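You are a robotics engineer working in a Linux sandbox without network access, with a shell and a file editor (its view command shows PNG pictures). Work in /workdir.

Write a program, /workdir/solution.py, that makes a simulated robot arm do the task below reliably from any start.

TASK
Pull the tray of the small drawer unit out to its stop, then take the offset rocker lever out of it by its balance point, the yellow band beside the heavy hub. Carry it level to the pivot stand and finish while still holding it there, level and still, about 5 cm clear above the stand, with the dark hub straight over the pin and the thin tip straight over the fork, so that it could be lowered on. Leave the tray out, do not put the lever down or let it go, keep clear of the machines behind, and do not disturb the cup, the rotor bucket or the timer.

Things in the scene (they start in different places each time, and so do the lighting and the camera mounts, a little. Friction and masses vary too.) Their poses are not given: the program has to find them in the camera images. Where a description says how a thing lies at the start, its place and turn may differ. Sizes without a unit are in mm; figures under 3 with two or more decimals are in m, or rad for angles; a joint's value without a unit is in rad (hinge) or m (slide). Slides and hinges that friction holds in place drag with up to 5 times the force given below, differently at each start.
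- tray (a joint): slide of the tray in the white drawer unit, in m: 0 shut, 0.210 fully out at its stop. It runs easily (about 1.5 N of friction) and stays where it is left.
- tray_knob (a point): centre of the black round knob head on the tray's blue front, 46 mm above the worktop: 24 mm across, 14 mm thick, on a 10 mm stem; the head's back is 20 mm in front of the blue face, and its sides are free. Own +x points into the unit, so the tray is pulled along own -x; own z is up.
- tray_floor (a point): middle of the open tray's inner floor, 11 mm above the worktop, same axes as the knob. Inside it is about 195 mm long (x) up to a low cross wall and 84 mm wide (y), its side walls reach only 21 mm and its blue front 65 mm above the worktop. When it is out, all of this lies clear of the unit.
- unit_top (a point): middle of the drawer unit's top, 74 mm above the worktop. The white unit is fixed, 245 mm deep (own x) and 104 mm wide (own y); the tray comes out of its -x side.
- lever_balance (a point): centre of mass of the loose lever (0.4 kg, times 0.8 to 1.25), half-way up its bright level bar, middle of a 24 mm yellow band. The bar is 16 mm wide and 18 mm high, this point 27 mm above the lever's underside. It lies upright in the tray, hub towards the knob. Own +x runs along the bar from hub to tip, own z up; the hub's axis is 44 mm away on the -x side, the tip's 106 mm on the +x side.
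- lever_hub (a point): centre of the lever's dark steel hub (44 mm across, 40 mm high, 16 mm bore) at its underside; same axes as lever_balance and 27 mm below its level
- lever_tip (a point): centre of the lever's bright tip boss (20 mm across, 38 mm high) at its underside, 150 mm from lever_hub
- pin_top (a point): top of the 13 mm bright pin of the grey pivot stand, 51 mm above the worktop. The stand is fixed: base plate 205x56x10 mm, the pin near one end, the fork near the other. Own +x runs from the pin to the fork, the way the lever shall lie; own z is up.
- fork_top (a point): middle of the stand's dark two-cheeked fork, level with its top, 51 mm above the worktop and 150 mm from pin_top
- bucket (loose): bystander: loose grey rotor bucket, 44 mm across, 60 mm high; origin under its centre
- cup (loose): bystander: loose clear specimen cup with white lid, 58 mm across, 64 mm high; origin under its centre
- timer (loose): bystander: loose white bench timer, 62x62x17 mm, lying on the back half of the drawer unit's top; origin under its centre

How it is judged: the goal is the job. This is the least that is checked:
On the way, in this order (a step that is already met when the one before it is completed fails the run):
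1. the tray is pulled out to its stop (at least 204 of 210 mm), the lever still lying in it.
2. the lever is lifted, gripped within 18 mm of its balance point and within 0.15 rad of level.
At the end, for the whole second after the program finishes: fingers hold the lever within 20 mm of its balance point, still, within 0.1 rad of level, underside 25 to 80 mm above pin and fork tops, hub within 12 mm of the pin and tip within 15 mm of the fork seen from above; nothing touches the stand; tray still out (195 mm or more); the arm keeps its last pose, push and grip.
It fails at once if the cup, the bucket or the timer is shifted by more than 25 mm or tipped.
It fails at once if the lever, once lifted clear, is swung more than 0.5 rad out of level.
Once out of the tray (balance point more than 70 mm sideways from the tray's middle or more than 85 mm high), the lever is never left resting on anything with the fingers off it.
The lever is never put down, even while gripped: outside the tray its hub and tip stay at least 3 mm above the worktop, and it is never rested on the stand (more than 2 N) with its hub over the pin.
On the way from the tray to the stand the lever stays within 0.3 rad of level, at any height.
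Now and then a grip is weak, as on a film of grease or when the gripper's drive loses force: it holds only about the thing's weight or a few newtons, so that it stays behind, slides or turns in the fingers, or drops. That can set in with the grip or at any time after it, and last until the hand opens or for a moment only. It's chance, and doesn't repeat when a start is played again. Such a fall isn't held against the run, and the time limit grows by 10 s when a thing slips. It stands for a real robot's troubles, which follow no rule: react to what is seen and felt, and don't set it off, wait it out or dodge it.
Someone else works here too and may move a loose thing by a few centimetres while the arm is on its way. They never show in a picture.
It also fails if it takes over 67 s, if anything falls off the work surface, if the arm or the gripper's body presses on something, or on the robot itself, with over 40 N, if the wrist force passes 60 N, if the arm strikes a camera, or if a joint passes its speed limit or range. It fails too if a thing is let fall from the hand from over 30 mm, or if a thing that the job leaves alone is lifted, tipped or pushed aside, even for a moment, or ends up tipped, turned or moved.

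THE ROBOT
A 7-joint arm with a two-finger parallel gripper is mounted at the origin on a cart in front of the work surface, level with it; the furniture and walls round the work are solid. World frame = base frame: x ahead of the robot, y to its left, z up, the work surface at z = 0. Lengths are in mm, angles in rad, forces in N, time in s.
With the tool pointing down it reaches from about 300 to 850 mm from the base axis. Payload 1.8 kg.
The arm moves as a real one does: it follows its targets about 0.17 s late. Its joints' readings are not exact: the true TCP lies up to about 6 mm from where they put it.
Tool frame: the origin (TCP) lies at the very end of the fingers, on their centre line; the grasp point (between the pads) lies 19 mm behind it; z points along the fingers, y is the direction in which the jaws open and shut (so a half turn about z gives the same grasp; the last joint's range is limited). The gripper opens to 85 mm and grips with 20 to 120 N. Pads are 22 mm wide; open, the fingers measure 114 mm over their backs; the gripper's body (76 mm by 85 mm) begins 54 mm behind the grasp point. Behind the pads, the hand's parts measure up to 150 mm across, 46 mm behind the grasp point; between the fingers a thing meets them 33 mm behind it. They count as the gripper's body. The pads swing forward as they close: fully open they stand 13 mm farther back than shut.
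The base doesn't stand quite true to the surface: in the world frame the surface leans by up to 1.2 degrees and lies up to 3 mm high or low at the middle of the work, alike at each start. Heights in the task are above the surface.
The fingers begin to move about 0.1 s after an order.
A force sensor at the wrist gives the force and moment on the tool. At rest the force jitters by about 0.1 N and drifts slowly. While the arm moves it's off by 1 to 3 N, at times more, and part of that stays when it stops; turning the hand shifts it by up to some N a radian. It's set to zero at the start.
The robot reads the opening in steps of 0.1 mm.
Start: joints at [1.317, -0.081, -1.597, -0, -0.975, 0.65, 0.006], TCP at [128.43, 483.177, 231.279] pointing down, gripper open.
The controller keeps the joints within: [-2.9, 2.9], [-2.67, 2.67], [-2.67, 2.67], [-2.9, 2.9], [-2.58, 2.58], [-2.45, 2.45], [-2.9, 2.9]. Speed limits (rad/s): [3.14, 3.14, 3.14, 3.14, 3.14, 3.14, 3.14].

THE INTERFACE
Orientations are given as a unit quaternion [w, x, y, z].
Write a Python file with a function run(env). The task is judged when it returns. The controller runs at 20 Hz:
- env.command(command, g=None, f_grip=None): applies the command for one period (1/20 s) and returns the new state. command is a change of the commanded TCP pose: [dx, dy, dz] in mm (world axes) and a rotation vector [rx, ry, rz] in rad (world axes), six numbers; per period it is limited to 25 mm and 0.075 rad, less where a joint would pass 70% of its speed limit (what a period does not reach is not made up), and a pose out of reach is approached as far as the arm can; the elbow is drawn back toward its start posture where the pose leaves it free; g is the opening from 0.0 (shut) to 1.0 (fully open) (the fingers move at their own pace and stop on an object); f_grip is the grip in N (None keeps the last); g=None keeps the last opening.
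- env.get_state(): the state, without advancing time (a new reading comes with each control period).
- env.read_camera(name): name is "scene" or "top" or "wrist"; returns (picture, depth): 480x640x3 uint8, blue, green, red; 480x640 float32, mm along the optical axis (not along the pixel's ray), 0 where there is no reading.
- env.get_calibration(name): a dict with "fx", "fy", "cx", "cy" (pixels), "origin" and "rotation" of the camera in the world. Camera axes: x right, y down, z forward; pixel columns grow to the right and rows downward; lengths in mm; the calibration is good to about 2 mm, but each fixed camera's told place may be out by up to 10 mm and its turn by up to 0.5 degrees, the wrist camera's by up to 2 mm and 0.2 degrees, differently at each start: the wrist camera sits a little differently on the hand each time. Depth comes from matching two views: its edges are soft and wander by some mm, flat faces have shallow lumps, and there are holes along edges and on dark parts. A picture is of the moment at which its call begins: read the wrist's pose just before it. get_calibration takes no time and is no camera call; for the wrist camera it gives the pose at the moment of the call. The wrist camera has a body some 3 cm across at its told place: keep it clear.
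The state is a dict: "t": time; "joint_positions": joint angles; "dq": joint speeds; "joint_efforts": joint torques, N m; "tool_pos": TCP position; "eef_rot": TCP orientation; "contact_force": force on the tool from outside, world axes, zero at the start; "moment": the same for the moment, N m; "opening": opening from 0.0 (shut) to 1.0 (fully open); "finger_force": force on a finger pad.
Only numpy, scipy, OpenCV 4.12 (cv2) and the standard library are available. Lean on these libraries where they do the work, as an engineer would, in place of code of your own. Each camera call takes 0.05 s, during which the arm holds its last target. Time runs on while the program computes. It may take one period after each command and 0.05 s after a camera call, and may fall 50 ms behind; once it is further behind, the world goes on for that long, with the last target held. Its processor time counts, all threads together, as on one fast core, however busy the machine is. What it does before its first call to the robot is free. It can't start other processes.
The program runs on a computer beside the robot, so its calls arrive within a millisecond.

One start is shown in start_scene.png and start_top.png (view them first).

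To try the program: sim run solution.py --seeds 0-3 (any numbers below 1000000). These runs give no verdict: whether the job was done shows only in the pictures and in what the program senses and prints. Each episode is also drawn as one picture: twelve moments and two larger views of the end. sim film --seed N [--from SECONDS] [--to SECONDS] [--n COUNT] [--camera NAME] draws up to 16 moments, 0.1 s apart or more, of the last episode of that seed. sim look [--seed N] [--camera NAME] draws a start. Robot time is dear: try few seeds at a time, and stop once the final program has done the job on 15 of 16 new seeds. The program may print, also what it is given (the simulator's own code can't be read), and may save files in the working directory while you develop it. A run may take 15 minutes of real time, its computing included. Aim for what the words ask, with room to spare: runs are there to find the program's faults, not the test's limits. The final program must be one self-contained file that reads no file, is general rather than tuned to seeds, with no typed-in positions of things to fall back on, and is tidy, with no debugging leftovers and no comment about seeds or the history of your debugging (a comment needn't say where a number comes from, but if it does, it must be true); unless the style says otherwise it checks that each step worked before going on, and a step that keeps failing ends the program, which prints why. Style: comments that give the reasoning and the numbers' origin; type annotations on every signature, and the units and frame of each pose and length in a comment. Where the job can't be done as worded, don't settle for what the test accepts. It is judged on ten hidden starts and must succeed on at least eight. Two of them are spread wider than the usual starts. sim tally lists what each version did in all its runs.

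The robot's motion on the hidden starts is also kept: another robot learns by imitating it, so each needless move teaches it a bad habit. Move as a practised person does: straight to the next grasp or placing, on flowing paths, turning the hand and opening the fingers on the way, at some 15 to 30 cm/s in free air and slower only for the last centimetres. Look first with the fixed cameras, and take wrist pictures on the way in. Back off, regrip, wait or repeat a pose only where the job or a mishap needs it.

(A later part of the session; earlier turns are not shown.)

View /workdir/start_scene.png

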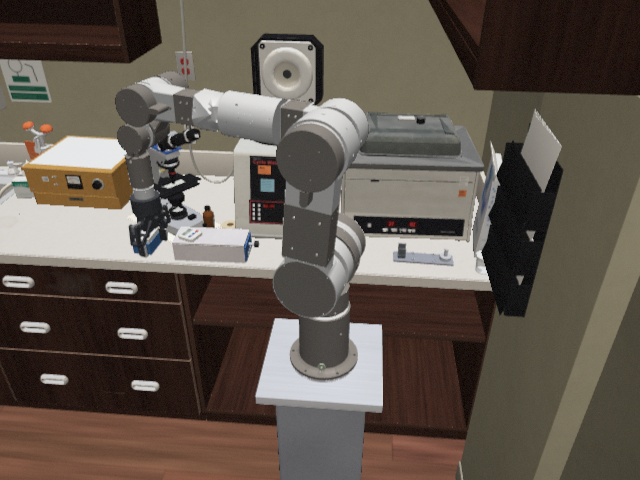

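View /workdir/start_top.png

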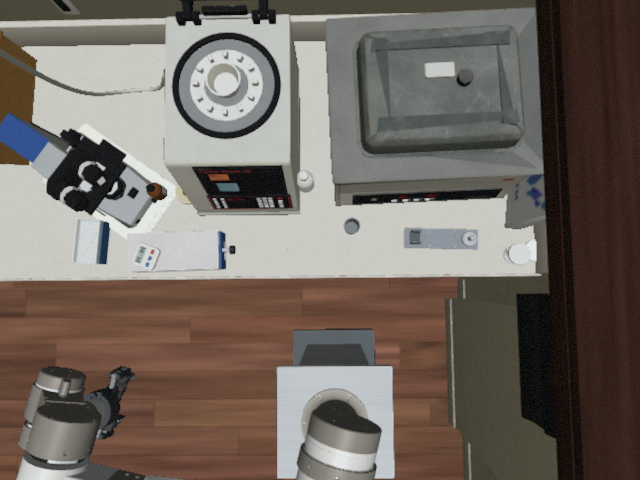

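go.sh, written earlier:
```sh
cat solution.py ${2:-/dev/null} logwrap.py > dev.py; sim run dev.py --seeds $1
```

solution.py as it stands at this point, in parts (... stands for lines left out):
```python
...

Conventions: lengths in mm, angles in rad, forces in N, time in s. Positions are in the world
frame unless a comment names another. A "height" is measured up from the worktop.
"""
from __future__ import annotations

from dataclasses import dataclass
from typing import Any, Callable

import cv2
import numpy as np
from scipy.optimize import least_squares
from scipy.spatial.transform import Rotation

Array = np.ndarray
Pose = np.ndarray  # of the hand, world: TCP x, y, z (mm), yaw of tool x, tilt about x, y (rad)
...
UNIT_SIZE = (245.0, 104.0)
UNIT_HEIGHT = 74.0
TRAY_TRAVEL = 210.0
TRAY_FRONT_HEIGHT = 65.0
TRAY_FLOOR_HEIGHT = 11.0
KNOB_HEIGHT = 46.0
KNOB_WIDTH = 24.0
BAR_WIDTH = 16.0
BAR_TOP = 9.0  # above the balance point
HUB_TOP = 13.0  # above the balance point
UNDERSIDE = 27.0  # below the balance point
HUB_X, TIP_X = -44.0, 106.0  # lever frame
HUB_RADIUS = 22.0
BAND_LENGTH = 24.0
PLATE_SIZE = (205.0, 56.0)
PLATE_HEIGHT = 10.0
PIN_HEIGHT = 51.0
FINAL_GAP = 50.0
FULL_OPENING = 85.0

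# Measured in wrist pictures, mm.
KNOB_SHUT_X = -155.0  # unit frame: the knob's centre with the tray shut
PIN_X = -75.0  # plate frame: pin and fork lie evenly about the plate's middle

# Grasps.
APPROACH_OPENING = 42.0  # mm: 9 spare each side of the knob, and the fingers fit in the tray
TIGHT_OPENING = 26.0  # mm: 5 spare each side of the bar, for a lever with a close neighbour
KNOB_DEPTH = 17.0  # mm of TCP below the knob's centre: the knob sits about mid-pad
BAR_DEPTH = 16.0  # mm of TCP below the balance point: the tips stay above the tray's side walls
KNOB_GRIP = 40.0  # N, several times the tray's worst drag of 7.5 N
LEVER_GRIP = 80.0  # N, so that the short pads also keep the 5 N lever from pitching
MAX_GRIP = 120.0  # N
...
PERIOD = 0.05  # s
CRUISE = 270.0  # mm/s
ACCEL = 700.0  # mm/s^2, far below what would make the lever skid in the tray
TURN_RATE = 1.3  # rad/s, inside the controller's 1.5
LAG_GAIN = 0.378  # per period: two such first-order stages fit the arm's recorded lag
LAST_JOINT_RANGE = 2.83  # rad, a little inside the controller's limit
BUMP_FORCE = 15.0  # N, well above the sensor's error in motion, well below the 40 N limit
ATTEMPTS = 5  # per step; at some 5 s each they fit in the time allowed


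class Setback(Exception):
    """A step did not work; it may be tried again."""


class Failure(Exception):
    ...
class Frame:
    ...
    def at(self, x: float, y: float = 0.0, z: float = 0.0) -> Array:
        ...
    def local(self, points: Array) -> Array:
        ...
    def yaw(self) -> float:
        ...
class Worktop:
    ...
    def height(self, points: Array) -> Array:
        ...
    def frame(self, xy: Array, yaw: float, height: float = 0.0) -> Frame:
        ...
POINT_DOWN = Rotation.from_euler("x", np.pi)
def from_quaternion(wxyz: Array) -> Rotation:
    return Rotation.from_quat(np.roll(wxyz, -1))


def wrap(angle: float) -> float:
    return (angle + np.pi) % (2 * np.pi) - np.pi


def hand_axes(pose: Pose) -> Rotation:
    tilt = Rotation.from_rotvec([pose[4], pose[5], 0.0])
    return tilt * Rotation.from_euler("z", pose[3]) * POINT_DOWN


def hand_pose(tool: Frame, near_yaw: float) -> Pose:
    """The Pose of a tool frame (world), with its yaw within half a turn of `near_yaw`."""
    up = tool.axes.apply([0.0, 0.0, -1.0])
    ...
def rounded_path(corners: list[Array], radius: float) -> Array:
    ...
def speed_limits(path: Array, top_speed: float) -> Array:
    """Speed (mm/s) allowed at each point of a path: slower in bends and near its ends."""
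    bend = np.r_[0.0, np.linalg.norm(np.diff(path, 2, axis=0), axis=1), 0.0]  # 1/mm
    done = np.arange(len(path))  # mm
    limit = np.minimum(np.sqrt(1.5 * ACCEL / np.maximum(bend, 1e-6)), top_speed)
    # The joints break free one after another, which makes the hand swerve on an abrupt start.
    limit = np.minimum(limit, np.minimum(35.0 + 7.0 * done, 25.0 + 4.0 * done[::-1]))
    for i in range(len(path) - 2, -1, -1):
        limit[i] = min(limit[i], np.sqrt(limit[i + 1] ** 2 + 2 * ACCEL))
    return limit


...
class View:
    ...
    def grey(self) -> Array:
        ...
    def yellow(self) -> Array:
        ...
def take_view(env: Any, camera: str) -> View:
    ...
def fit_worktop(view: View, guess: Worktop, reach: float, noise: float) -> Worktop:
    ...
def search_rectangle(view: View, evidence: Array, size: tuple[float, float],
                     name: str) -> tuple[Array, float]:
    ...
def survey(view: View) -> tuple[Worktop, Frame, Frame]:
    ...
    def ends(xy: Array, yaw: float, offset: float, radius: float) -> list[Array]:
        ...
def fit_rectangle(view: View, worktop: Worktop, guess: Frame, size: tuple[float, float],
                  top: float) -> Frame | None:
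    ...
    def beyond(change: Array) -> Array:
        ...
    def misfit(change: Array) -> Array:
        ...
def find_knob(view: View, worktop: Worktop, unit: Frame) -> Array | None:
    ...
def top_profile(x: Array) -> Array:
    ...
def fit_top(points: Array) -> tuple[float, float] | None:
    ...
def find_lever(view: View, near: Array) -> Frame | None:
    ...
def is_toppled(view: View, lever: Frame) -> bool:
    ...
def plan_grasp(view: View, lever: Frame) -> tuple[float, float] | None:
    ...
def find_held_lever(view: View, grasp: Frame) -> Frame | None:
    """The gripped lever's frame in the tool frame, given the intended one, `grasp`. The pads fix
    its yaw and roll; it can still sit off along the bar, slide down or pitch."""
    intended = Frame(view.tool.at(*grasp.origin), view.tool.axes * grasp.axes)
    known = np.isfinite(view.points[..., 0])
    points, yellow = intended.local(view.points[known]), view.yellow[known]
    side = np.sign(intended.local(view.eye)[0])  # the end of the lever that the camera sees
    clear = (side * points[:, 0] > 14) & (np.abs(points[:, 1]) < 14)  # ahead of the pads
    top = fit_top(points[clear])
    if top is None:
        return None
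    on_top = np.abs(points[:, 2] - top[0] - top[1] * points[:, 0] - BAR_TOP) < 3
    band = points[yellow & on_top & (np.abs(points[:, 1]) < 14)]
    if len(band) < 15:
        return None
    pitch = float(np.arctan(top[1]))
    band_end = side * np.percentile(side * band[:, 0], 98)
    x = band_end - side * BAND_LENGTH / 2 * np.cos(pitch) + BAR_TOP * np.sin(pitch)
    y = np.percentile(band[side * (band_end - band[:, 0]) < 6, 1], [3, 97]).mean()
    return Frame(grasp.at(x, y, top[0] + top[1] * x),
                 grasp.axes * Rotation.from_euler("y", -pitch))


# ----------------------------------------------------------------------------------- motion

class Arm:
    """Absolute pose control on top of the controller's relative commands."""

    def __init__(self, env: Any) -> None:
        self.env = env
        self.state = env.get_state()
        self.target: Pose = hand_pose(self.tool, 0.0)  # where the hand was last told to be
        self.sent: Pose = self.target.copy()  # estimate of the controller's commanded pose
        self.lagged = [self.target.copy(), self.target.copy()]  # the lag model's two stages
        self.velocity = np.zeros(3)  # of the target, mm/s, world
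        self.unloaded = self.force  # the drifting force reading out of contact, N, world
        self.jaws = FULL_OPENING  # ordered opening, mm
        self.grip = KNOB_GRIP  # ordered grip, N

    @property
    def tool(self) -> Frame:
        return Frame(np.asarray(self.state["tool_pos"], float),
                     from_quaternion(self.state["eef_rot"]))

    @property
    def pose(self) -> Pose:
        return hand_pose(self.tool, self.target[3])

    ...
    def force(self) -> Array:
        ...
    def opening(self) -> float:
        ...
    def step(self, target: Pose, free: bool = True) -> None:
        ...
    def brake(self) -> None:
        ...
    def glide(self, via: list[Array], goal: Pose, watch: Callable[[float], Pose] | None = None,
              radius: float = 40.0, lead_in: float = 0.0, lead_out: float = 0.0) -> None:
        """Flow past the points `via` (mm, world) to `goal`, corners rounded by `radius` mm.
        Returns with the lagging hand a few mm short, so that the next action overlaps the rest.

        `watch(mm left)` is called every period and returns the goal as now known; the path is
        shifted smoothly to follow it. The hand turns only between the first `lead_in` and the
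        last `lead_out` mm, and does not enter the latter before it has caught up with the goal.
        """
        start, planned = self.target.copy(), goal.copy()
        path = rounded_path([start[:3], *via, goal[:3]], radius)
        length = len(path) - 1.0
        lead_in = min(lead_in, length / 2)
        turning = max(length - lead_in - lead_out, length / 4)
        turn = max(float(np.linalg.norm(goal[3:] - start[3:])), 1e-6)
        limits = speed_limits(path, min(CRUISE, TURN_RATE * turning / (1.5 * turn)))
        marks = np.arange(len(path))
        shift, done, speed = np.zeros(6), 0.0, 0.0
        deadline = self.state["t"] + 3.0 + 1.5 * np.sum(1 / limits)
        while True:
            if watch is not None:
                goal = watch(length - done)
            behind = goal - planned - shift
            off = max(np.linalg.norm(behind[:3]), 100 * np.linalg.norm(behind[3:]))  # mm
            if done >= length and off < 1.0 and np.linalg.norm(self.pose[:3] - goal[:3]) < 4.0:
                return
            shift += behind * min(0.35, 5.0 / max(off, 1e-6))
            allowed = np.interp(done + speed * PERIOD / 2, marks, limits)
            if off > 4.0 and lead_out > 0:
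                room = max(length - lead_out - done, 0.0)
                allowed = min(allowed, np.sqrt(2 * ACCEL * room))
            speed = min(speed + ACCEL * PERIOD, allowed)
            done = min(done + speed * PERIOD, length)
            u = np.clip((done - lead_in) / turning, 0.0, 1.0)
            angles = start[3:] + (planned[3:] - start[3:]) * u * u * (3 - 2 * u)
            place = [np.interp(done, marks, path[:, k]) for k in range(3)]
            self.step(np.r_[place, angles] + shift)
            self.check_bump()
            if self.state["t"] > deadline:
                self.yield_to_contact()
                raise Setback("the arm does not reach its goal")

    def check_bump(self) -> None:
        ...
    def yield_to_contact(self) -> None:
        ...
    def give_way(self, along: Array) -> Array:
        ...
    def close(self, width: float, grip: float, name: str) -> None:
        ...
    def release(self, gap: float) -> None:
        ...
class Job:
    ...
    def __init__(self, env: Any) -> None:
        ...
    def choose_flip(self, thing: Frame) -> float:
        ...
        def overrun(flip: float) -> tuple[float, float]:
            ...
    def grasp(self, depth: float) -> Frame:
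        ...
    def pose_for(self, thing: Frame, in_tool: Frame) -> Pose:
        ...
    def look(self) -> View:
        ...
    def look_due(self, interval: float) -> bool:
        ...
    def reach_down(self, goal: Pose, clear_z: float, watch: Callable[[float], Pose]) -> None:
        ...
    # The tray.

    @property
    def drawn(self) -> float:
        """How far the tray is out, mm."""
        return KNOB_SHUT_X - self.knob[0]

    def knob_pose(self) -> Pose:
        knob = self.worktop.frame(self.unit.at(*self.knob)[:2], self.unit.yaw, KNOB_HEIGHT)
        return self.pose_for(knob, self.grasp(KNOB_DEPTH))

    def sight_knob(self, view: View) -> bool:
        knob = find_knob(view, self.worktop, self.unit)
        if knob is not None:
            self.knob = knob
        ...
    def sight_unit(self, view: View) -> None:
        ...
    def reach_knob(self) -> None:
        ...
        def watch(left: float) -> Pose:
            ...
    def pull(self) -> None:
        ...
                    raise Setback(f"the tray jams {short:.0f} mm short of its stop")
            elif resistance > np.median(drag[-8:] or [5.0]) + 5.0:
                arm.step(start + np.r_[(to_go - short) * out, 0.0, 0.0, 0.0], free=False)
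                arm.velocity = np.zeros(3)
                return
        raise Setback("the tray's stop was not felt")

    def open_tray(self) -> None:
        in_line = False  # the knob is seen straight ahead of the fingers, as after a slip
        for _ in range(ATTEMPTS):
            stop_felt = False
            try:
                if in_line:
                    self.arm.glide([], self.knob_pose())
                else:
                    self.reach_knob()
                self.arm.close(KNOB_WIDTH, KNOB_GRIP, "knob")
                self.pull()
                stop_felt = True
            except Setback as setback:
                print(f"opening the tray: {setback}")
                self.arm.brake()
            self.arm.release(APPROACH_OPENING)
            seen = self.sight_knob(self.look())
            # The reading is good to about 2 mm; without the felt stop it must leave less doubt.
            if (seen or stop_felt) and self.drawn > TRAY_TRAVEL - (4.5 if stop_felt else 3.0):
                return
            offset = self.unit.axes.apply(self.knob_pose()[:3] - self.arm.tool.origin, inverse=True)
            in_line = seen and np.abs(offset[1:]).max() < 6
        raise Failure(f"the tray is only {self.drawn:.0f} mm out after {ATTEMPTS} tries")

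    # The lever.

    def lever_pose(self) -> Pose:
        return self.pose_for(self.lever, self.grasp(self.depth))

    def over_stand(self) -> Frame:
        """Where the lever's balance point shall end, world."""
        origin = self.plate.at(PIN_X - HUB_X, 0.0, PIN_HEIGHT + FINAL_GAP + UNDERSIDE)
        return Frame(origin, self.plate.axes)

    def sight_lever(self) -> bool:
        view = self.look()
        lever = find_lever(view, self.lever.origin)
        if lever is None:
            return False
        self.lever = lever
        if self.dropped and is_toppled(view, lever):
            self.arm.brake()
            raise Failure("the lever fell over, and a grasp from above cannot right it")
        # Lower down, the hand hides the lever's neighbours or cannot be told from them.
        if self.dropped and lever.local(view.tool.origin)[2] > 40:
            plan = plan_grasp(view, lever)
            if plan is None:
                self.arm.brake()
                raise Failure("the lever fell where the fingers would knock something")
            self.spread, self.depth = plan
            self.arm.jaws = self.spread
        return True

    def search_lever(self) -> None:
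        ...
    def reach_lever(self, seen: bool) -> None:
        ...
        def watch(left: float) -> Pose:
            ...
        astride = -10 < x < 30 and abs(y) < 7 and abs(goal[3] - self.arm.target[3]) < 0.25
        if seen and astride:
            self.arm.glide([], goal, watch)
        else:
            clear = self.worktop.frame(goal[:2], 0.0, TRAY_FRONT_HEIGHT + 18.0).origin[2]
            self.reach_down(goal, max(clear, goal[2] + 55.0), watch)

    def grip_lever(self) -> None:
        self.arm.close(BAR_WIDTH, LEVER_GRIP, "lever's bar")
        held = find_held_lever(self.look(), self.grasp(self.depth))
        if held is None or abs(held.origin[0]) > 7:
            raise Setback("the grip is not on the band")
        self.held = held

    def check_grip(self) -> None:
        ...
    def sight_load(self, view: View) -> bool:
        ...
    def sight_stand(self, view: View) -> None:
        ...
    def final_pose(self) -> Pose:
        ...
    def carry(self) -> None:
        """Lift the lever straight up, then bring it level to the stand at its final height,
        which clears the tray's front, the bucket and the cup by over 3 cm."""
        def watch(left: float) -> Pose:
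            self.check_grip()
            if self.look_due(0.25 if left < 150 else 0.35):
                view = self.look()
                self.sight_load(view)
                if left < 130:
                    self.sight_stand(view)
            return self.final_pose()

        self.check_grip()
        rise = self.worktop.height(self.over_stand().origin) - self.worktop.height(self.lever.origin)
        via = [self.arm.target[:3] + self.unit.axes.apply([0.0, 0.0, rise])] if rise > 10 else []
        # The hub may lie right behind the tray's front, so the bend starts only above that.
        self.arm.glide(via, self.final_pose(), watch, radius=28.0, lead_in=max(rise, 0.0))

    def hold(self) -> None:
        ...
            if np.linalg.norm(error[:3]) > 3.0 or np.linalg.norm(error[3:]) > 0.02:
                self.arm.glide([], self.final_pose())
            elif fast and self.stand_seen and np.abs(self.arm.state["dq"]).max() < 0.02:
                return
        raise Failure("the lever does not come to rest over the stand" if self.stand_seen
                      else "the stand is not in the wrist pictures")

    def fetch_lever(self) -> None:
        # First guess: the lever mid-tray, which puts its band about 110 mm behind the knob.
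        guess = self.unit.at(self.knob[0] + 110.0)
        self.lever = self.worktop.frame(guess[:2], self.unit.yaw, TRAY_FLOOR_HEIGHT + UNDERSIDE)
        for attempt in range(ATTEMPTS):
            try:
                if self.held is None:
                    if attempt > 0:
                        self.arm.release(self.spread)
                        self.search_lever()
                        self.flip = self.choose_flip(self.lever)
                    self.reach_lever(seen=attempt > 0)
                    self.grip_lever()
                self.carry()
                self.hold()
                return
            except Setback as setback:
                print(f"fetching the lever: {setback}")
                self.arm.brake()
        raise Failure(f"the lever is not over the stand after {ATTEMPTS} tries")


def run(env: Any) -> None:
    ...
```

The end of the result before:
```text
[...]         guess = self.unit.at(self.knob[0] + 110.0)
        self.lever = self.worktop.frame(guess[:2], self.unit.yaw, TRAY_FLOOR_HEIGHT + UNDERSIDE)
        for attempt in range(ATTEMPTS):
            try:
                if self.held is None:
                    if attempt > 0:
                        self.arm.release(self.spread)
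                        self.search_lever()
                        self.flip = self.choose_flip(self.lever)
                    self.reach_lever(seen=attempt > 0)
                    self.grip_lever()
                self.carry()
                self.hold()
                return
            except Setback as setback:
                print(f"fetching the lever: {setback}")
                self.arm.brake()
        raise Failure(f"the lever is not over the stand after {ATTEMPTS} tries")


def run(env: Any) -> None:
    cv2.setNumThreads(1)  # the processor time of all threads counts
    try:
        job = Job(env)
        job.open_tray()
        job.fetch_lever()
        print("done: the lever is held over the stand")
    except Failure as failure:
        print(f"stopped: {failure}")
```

```bash
cd /workdir; python3 - <<'E'
s=open('solution.py').read()
def rep(a,b):
    global s
    assert s.count(a)==1,a
    s=s.replace(a,b)
rep("ATTEMPTS = 5","ATTEMPTS = 6")
rep("    # The joints break free one after another, which makes the hand swerve on an abrupt start.\n","    # Both ends of a path are close to things, and the hand swerves most as it starts and stops.\n")
rep('''        shifted smoothly to follow it. The hand turns only between the first `lead_in` and the
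        last `lead_out` mm, and does not enter the latter before it has caught up with the goal.
''','''        shifted smoothly to follow it. The hand yaws only between the first `lead_in` and the
        last `lead_out` mm, and does not enter the latter before it has caught up with the goal.
        Its tilt is settled in the first 10 cm, so a lever picked up askew travels level.
''')
rep('''            u = np.clip((done - lead_in) / turning, 0.0, 1.0)
''','''            tilted = done / min(100.0, turning)
            u = np.clip([(done - lead_in) / turning, tilted, tilted], 0.0, 1.0)
''')
rep('''            self.arm.brake()
            raise Failure("the lever fell over, and a grasp from above cannot right it")''','''            self.balk("the lever has fallen over, and a grasp from above cannot right it")''')
rep('''                self.arm.brake()
                raise Failure("the lever fell where the fingers would knock something")''','''                self.balk("the lever lies where the fingers would knock something")''')
rep('''    def sight_lever(self) -> bool:
''','''    def balk(self, reason: str) -> NoReturn:
        """Break off an approach. The lever may still be rocking, so the next look comes later."""
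        self.arm.brake()
        for _ in range(6):
            self.arm.step(self.arm.target)
        raise Setback(reason)

    def sight_lever(self) -> bool:
        """Update the lever's place and, after a fall, the grasp. False if it is not in view."""
''')
rep("from typing import Any, Callable","from typing import Any, Callable, NoReturn")
rep('''        rise = self.worktop.height(self.over_stand().origin) - self.worktop.height(self.lever.origin)
''','''        rise = FINAL_HEIGHT - float(self.worktop.height(self.lever.origin))  # mm
''')
rep("0.0, PIN_HEIGHT + FINAL_GAP + UNDERSIDE)","0.0, FINAL_HEIGHT)")
rep("FINAL_GAP = 50.0\n","FINAL_HEIGHT = PIN_HEIGHT + 50.0 + UNDERSIDE  # of the balance point: 5 cm clear of the pin\n")
rep('''    def knob_pose(self) -> Pose:
''','''    def knob_pose(self) -> Pose:
        """The hand pose (world) that grips the knob by its sides."""
''')
rep('''    def lever_pose(self) -> Pose:
''','''    def lever_pose(self) -> Pose:
        """The hand pose (world) that grips the lever by its band."""
''')
rep('''    def tool(self) -> Frame:
''','''    def tool(self) -> Frame:
        """The tool frame as the joints read it, world."""
''')
rep('''    def pose(self) -> Pose:
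''','''    def pose(self) -> Pose:
        """The same as a Pose."""
''')
rep('''    def open_tray(self) -> None:
''','''    def open_tray(self) -> None:
        """Pull the tray to its stop, let go, and check in a picture how far it is out."""
''')
rep('''    def fetch_lever(self) -> None:
''','''    def fetch_lever(self) -> None:
        """Pick the lever up and bring it over the stand; after a slip, find it and start again."""
''')
rep('''    def grip_lever(self) -> None:
''','''    def grip_lever(self) -> None:
        """Close on the bar and check, before lifting, that the pads are on the band."""
''')
rep('''def hand_axes(pose: Pose) -> Rotation:
''','''def hand_axes(pose: Pose) -> Rotation:
    """The tool's axes (world) at a Pose."""
''')
open('solution.py','w').write(s)
E
awk 'length>100{print FNR}' solution.py; (cat dbg.py inj.py; echo "KNOB_AT=150; DROP=lambda p:p[2]>100 and p[1]<140") > x2.py; sh go.sh 30 x2.py; sim run solution.py --seeds 100-107
```

```text
seed 30: ran (19.3 s, 0.25 s of it while the program computed)
  peaks (forces smoothed over 0.04 s; joint_speed as a share of its limit): {'wrist_N': 17.93, 'joint_speed': 0.37}
  printed:
    opening the tray: the knob slipped out of the fingers
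    drawn 208.4 t=7.45 flip 0.0
    inject drop [468. 134. 113.] 10.55
    fetching the lever: the lever slipped out of the fingers
    held (array([ -4. ,   0.9, -13.6]), array([ 0.000e+00,  1.000e-03, -3.142e+00])) depth 16.0 plate [ 447. -279.   -4.] 82 q7 -2.03 err [-1.638e+00  2.350e-01  4.600e-02 -1.000e-03  1.000e-03  1.000e-03]
    done: the lever is held over the stand
    log 219518147
seed 30 drawn, picture: /workdir/pics/film_27_30.png
1 run
seed 100: ran (12.58 s, 0.13 s of it while the program computed)
  peaks (forces smoothed over 0.04 s; joint_speed as a share of its limit): {'wrist_N': 18.56, 'joint_speed': 0.25}
  printed:
    done: the lever is held over the stand
seed 101: ran (11.73 s, 0.13 s of it while the program computed)
  peaks (forces smoothed over 0.04 s; joint_speed as a share of its limit): {'wrist_N': 17.87, 'joint_speed': 0.33}
  printed:
    done: the lever is held over the stand
seed 102: ran (12.12 s, 0.12 s of it while the program computed)
  peaks (forces smoothed over 0.04 s; joint_speed as a share of its limit): {'wrist_N': 20.17, 'joint_speed': 0.27}
  printed:
    done: the lever is held over the stand
seed 103: ran (12.12 s, 0.17 s of it while the program computed)
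  peaks (forces smoothed over 0.04 s; joint_speed as a share of its limit): {'wrist_N': 18.21, 'joint_speed': 0.26}
  printed:
    done: the lever is held over the stand
seed 104: ran (12.72 s, 0.12 s of it while the program computed)
  peaks (forces smoothed over 0.04 s; joint_speed as a share of its limit): {'wrist_N': 17.49, 'joint_speed': 0.23}
  printed:
    done: the lever is held over the stand
seed 105: ran (12.46 s, 0.16 s of it while the program computed)
  peaks (forces smoothed over 0.04 s; joint_speed as a share of its limit): {'wrist_N': 18.36, 'joint_speed': 0.24}
  printed:
    done: the lever is held over the stand
seed 106: ran (12.57 s, 0.12 s of it while the program computed)
  peaks (forces smoothed over 0.04 s; joint_speed as a share of its limit): {'wrist_N': 18.74, 'joint_speed': 0.25}
  printed:
    done: the lever is held over the stand
seed 107: ran (11.92 s, 0.17 s of it while the program computed)
  peaks (forces smoothed over 0.04 s; joint_speed as a share of its limit): {'wrist_N': 18.53, 'joint_speed': 0.35}
  printed:
    done: the lever is held over the stand
seed 100 drawn, picture: /workdir/pics/film_35_100.png
seed 101 drawn, picture: /workdir/pics/film_35_101.png
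seed 102 drawn, picture: /workdir/pics/film_35_102.png
seed 103 drawn, picture: /workdir/pics/film_35_103.png
seed 104 drawn, picture: /workdir/pics/film_35_104.png
seed 105 drawn, picture: /workdir/pics/film_35_105.png
seed 106 drawn, picture: /workdir/pics/film_35_106.png
seed 107 drawn, picture: /workdir/pics/film_35_107.png
8 run
```

```bash
cd /workdir; sim run solution.py --seeds 108-115 | grep -v "drawn,"; python3 -c "
import cv2,numpy as np,glob
for n,r in (('a',range(100,108)),('b',range(108,116))):
    im=[cv2.resize(cv2.imread(glob.glob(f'pics/film_*_{i}.png')[0])[675:],None,fx=.8,fy=.8,interpolation=cv2.INTER_AREA) for i in r]
    cv2.imwrite(f'pics/{n}.png',np.vstack([np.hstack(im[i:i+2]) for i in range(0,8,2)]))"
```

View /workdir/pics/a.png

View /workdir/pics/b.png

```text
seed 108: ran (12.47 s, 0.12 s of it while the program computed)
  peaks (forces smoothed over 0.04 s; joint_speed as a share of its limit): {'wrist_N': 18.41, 'joint_speed': 0.24}
  printed:
    done: the lever is held over the stand
seed 109: ran (12.09 s, 0.14 s of it while the program computed)
  peaks (forces smoothed over 0.04 s; joint_speed as a share of its limit): {'wrist_N': 20.17, 'joint_speed': 0.32}
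  printed:
    done: the lever is held over the stand
seed 110: ran (12.4 s, 0.1 s of it while the program computed)
  peaks (forces smoothed over 0.04 s; joint_speed as a share of its limit): {'wrist_N': 17.51, 'joint_speed': 0.24}
  printed:
    done: the lever is held over the stand
seed 111: ran (15.14 s, 0.14 s of it while the program computed)
  peaks (forces smoothed over 0.04 s; joint_speed as a share of its limit): {'wrist_N': 18.38, 'joint_speed': 0.25}
  printed:
    fetching the lever: the lever slipped out of the fingers
    done: the lever is held over the stand
seed 112: ran (12.02 s, 0.12 s of it while the program computed)
  peaks (forces smoothed over 0.04 s; joint_speed as a share of its limit): {'wrist_N': 20.19, 'joint_speed': 0.23}
  printed:
    done: the lever is held over the stand
seed 113: ran (12.53 s, 0.13 s of it while the program computed)
  peaks (forces smoothed over 0.04 s; joint_speed as a share of its limit): {'wrist_N': 17.23, 'joint_speed': 0.23}
  printed:
    done: the lever is held over the stand
seed 114: ran (12.32 s, 0.12 s of it while the program computed)
  peaks (forces smoothed over 0.04 s; joint_speed as a share of its limit): {'wrist_N': 17.92, 'joint_speed': 0.27}
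  printed:
    done: the lever is held over the stand
seed 115: ran (14.65 s, 0.15 s of it while the program computed)
  peaks (forces smoothed over 0.04 s; joint_speed as a share of its limit): {'wrist_N': 18.67, 'joint_speed': 0.26}
  printed:
    fetching the lever: the lever slipped out of the fingers
    done: the lever is held over the stand
8 run
```

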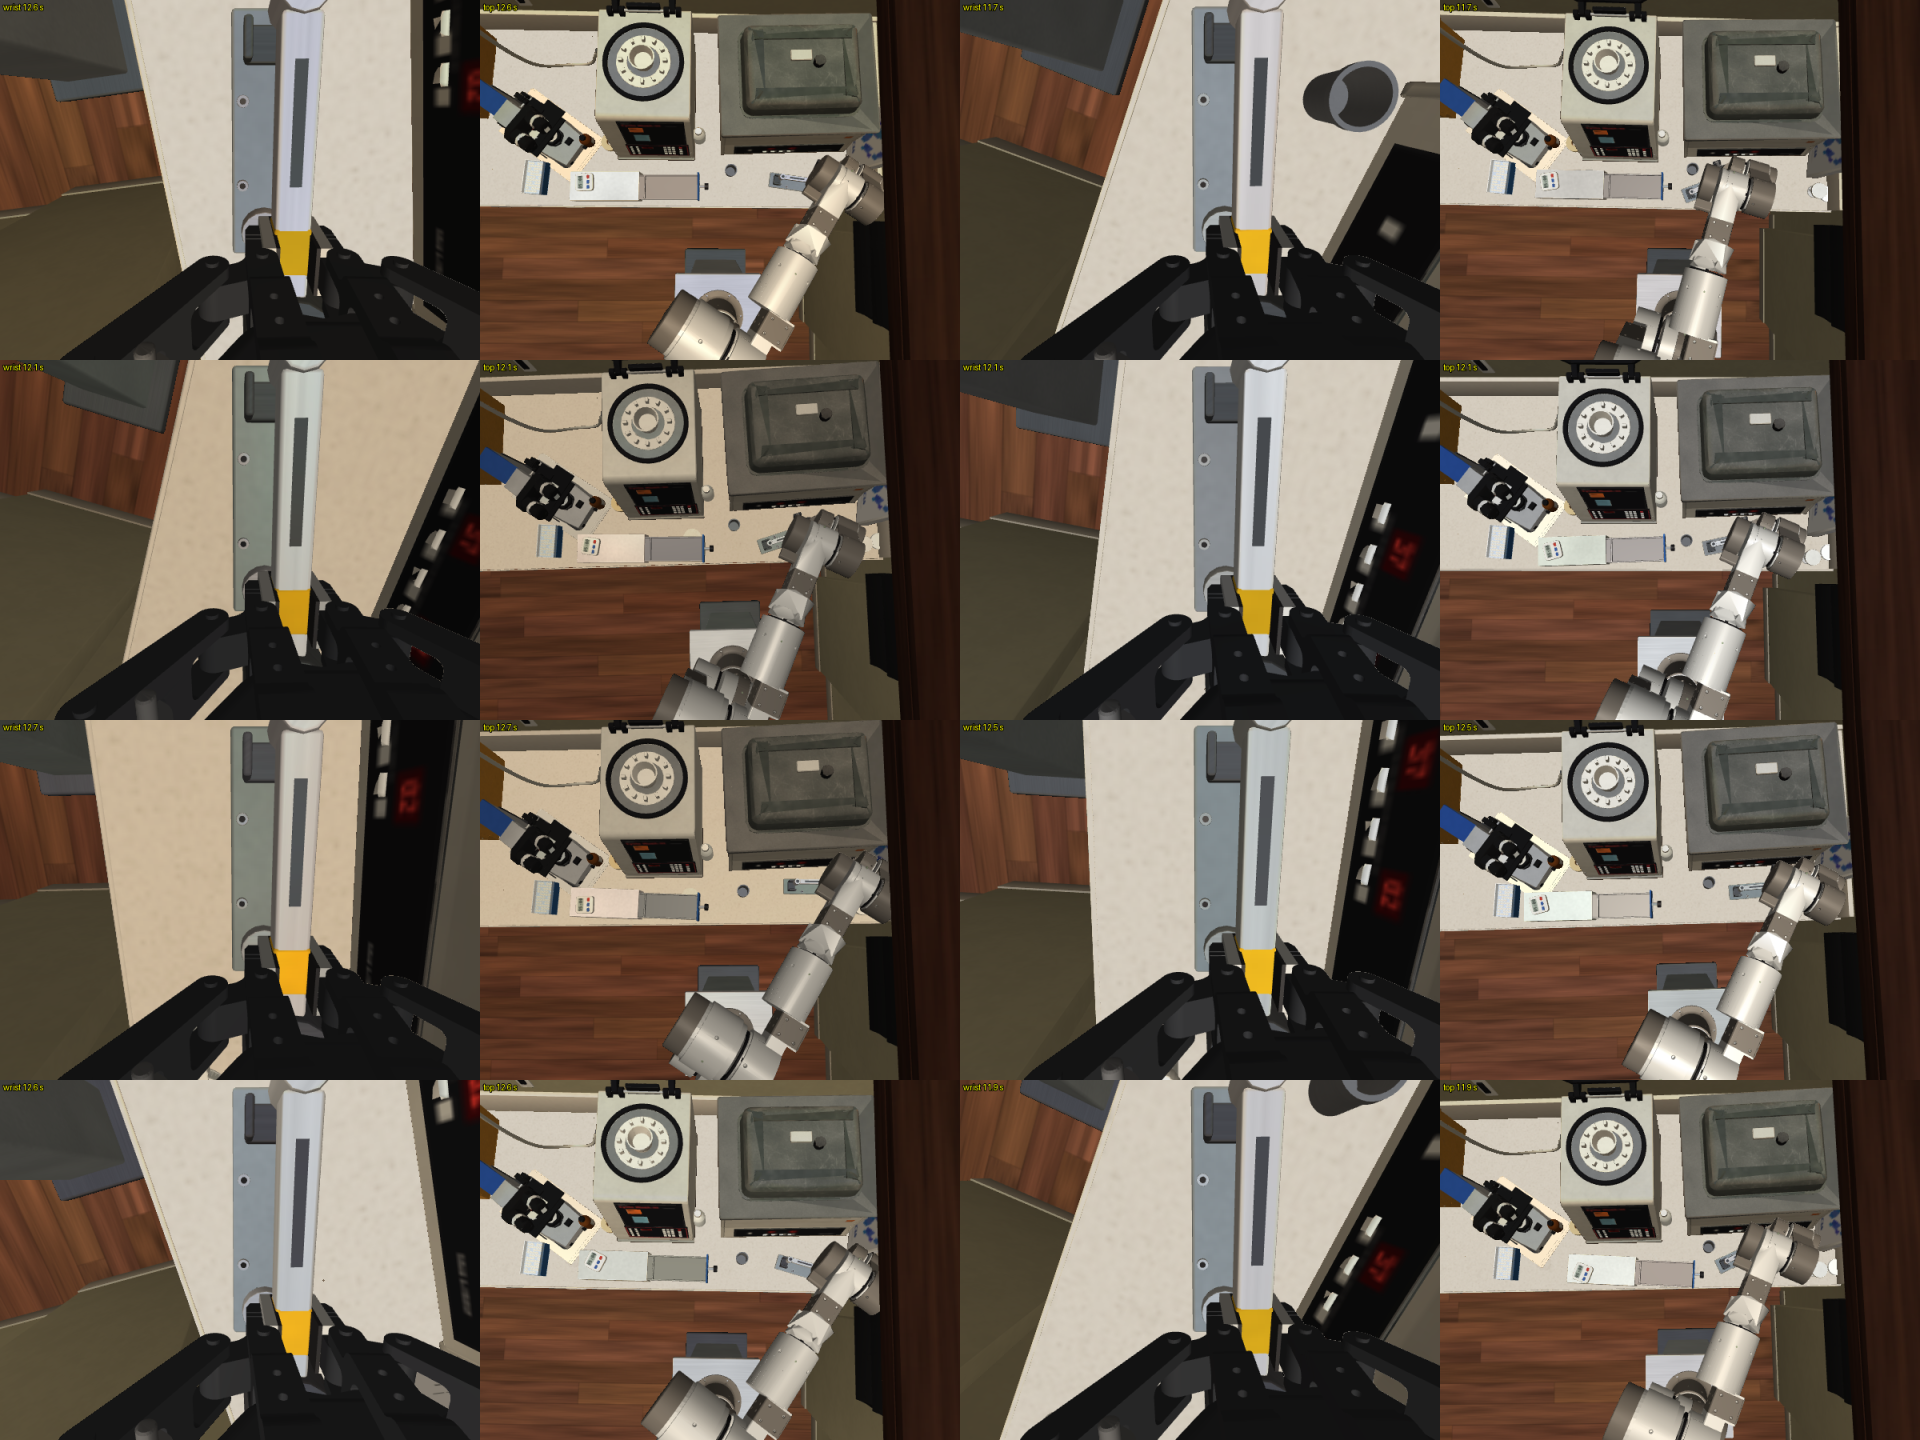

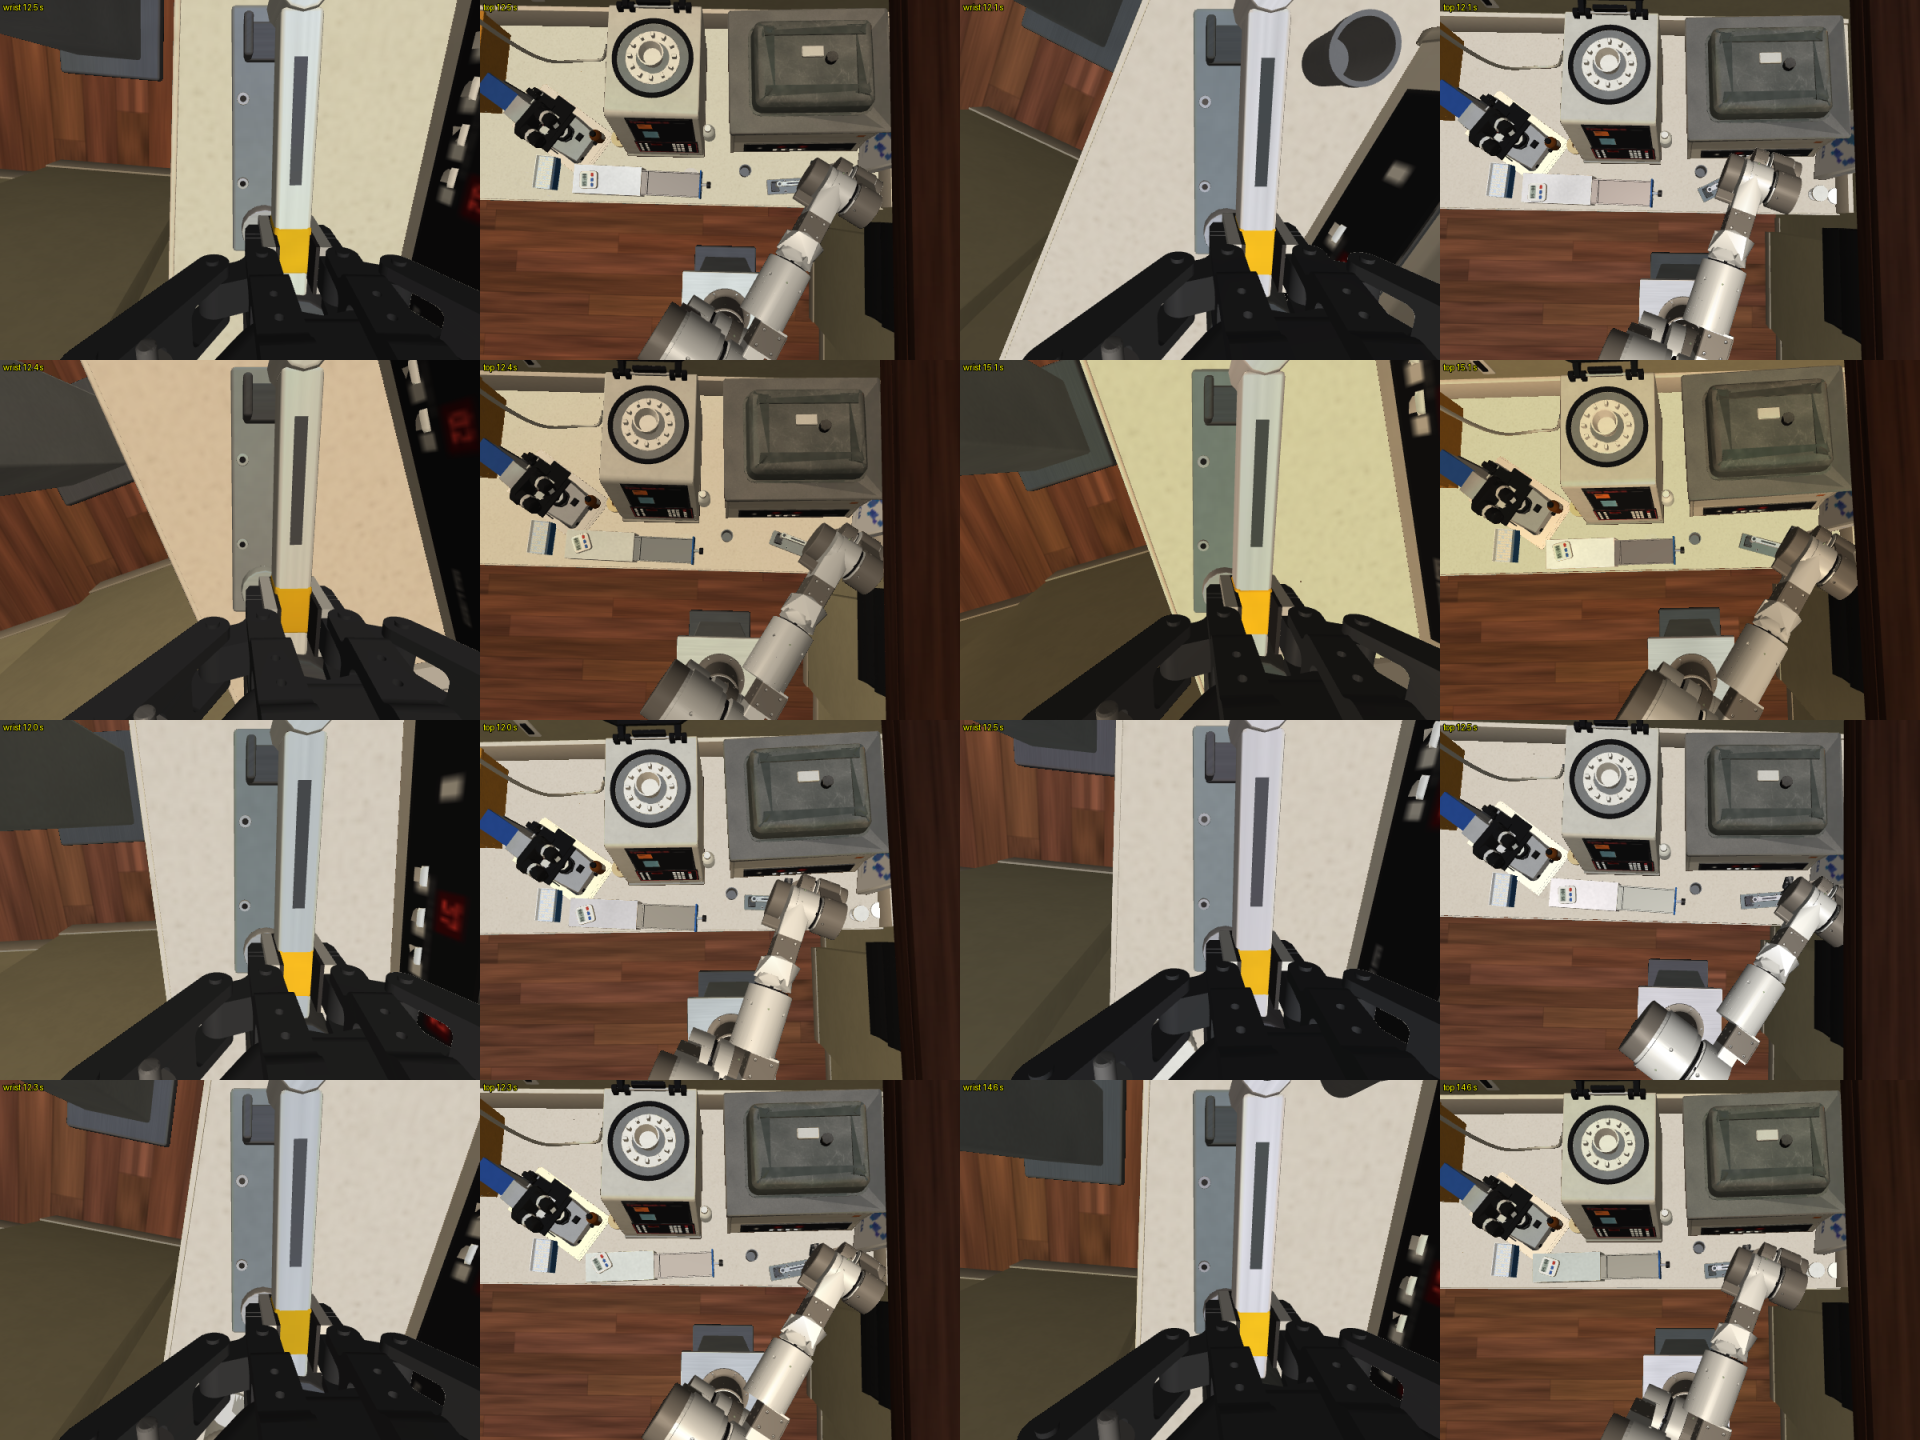

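```bash
cd /workdir; sim film --seed 111 --from 7.3 --to 11.8 --n 16 --camera wrist; sim film --seed 115 --from 7.3 --to 11.8 --n 16 --camera wrist; python3 -c "
import cv2,glob,numpy as np
cv2.imwrite('pics/a.png',cv2.resize(np.hstack([cv2.imread(glob.glob(f'pics/part_*_{i}.png')[0]) for i in (111,115)]),None,fx=.8,fy=.8))"; sim tally solution.py | tail -25; grep -niE "seed|debug|pickle|open\(" solution.py; mkdir -p dev; mv t?.py x?.py fly*.py probe.py dbg.py inj.py logwrap.py dev.py off.py u.py show.py tr.py go.sh dev/; rm -rf d __pycache__; ls
```

View /workdir/pics/a.png

```text
picture: /workdir/pics/part_6_111.png
picture: /workdir/pics/part_7_115.png
versions 1-5: 9 runs
version 6, dev.py: 1 runs, on seeds 8; peak wrist force 18 N, highest fall 64 mm, largest shift of a thing to be left alone 0 mm
version 7, dev.py: 1 runs, on seeds 15; peak wrist force 16 N, highest fall 0 mm, largest shift of a thing to be left alone 0 mm
version 8, dev.py: 1 runs, on seeds 20; peak wrist force 18 N, highest fall 0 mm, largest shift of a thing to be left alone 0 mm
version 9, dev.py: 1 runs, on seeds 7; peak wrist force 17 N, highest fall 61 mm, largest shift of a thing to be left alone 15 mm
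version 10, dev.py: 1 runs, on seeds 9; peak wrist force 18 N, highest fall 30 mm, largest shift of a thing to be left alone 0 mm
version 11, dev.py: 8 runs, on seeds 30-37; peak wrist force 23 N, highest fall 0 mm, largest shift of a thing to be left alone 0 mm
version 12, dev.py: 1 runs, on seeds 30; peak wrist force 17 N, highest fall 28 mm, largest shift of a thing to be left alone 0 mm
version 13, dev.py: 1 runs, on seeds 36; peak wrist force 22 N, highest fall 36 mm, largest shift of a thing to be left alone 0 mm
version 14, dev.py: 1 runs, on seeds 30; peak wrist force 18 N, highest fall 37 mm, largest shift of a thing to be left alone 0 mm
version 15, dev.py: 1 runs, on seeds 36; peak wrist force 23 N, highest fall 37 mm, largest shift of a thing to be left alone 0 mm
version 16, dev.py: 1 runs, on seeds 30; peak wrist force 18 N, highest fall 24 mm, largest shift of a thing to be left alone 0 mm
version 17, solution.py as it stands: 16 runs, on seeds 100-115; peak wrist force 20 N, highest fall 0 mm, largest shift of a thing to be left alone 0 mm
dev
pics
solution.py
start_scene.png
start_top.png
mv: cannot stat 'tr.py': No such file or directory
```

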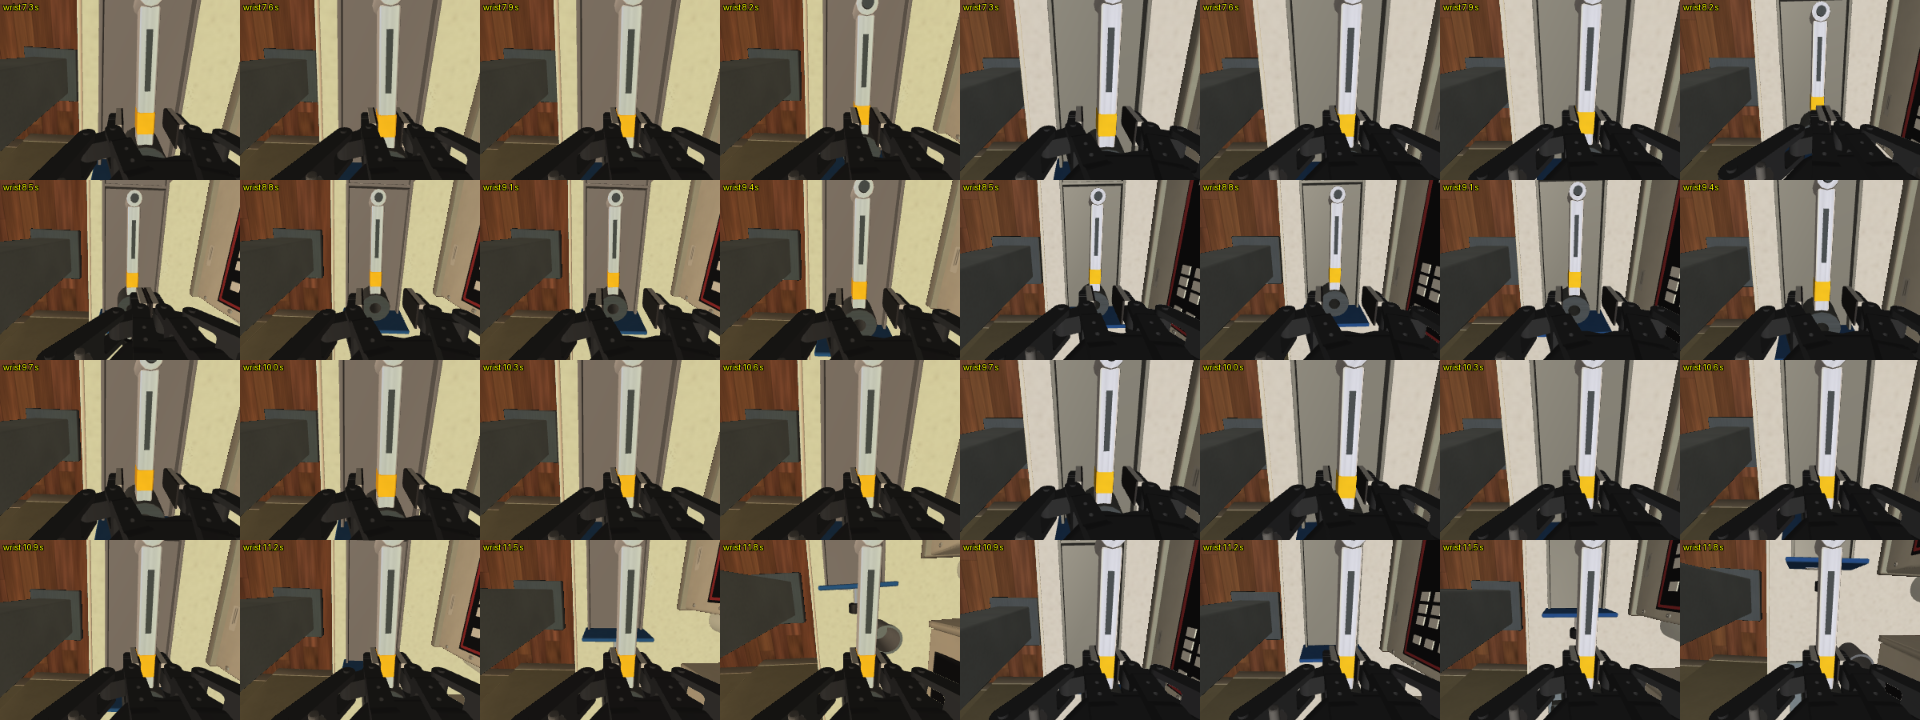

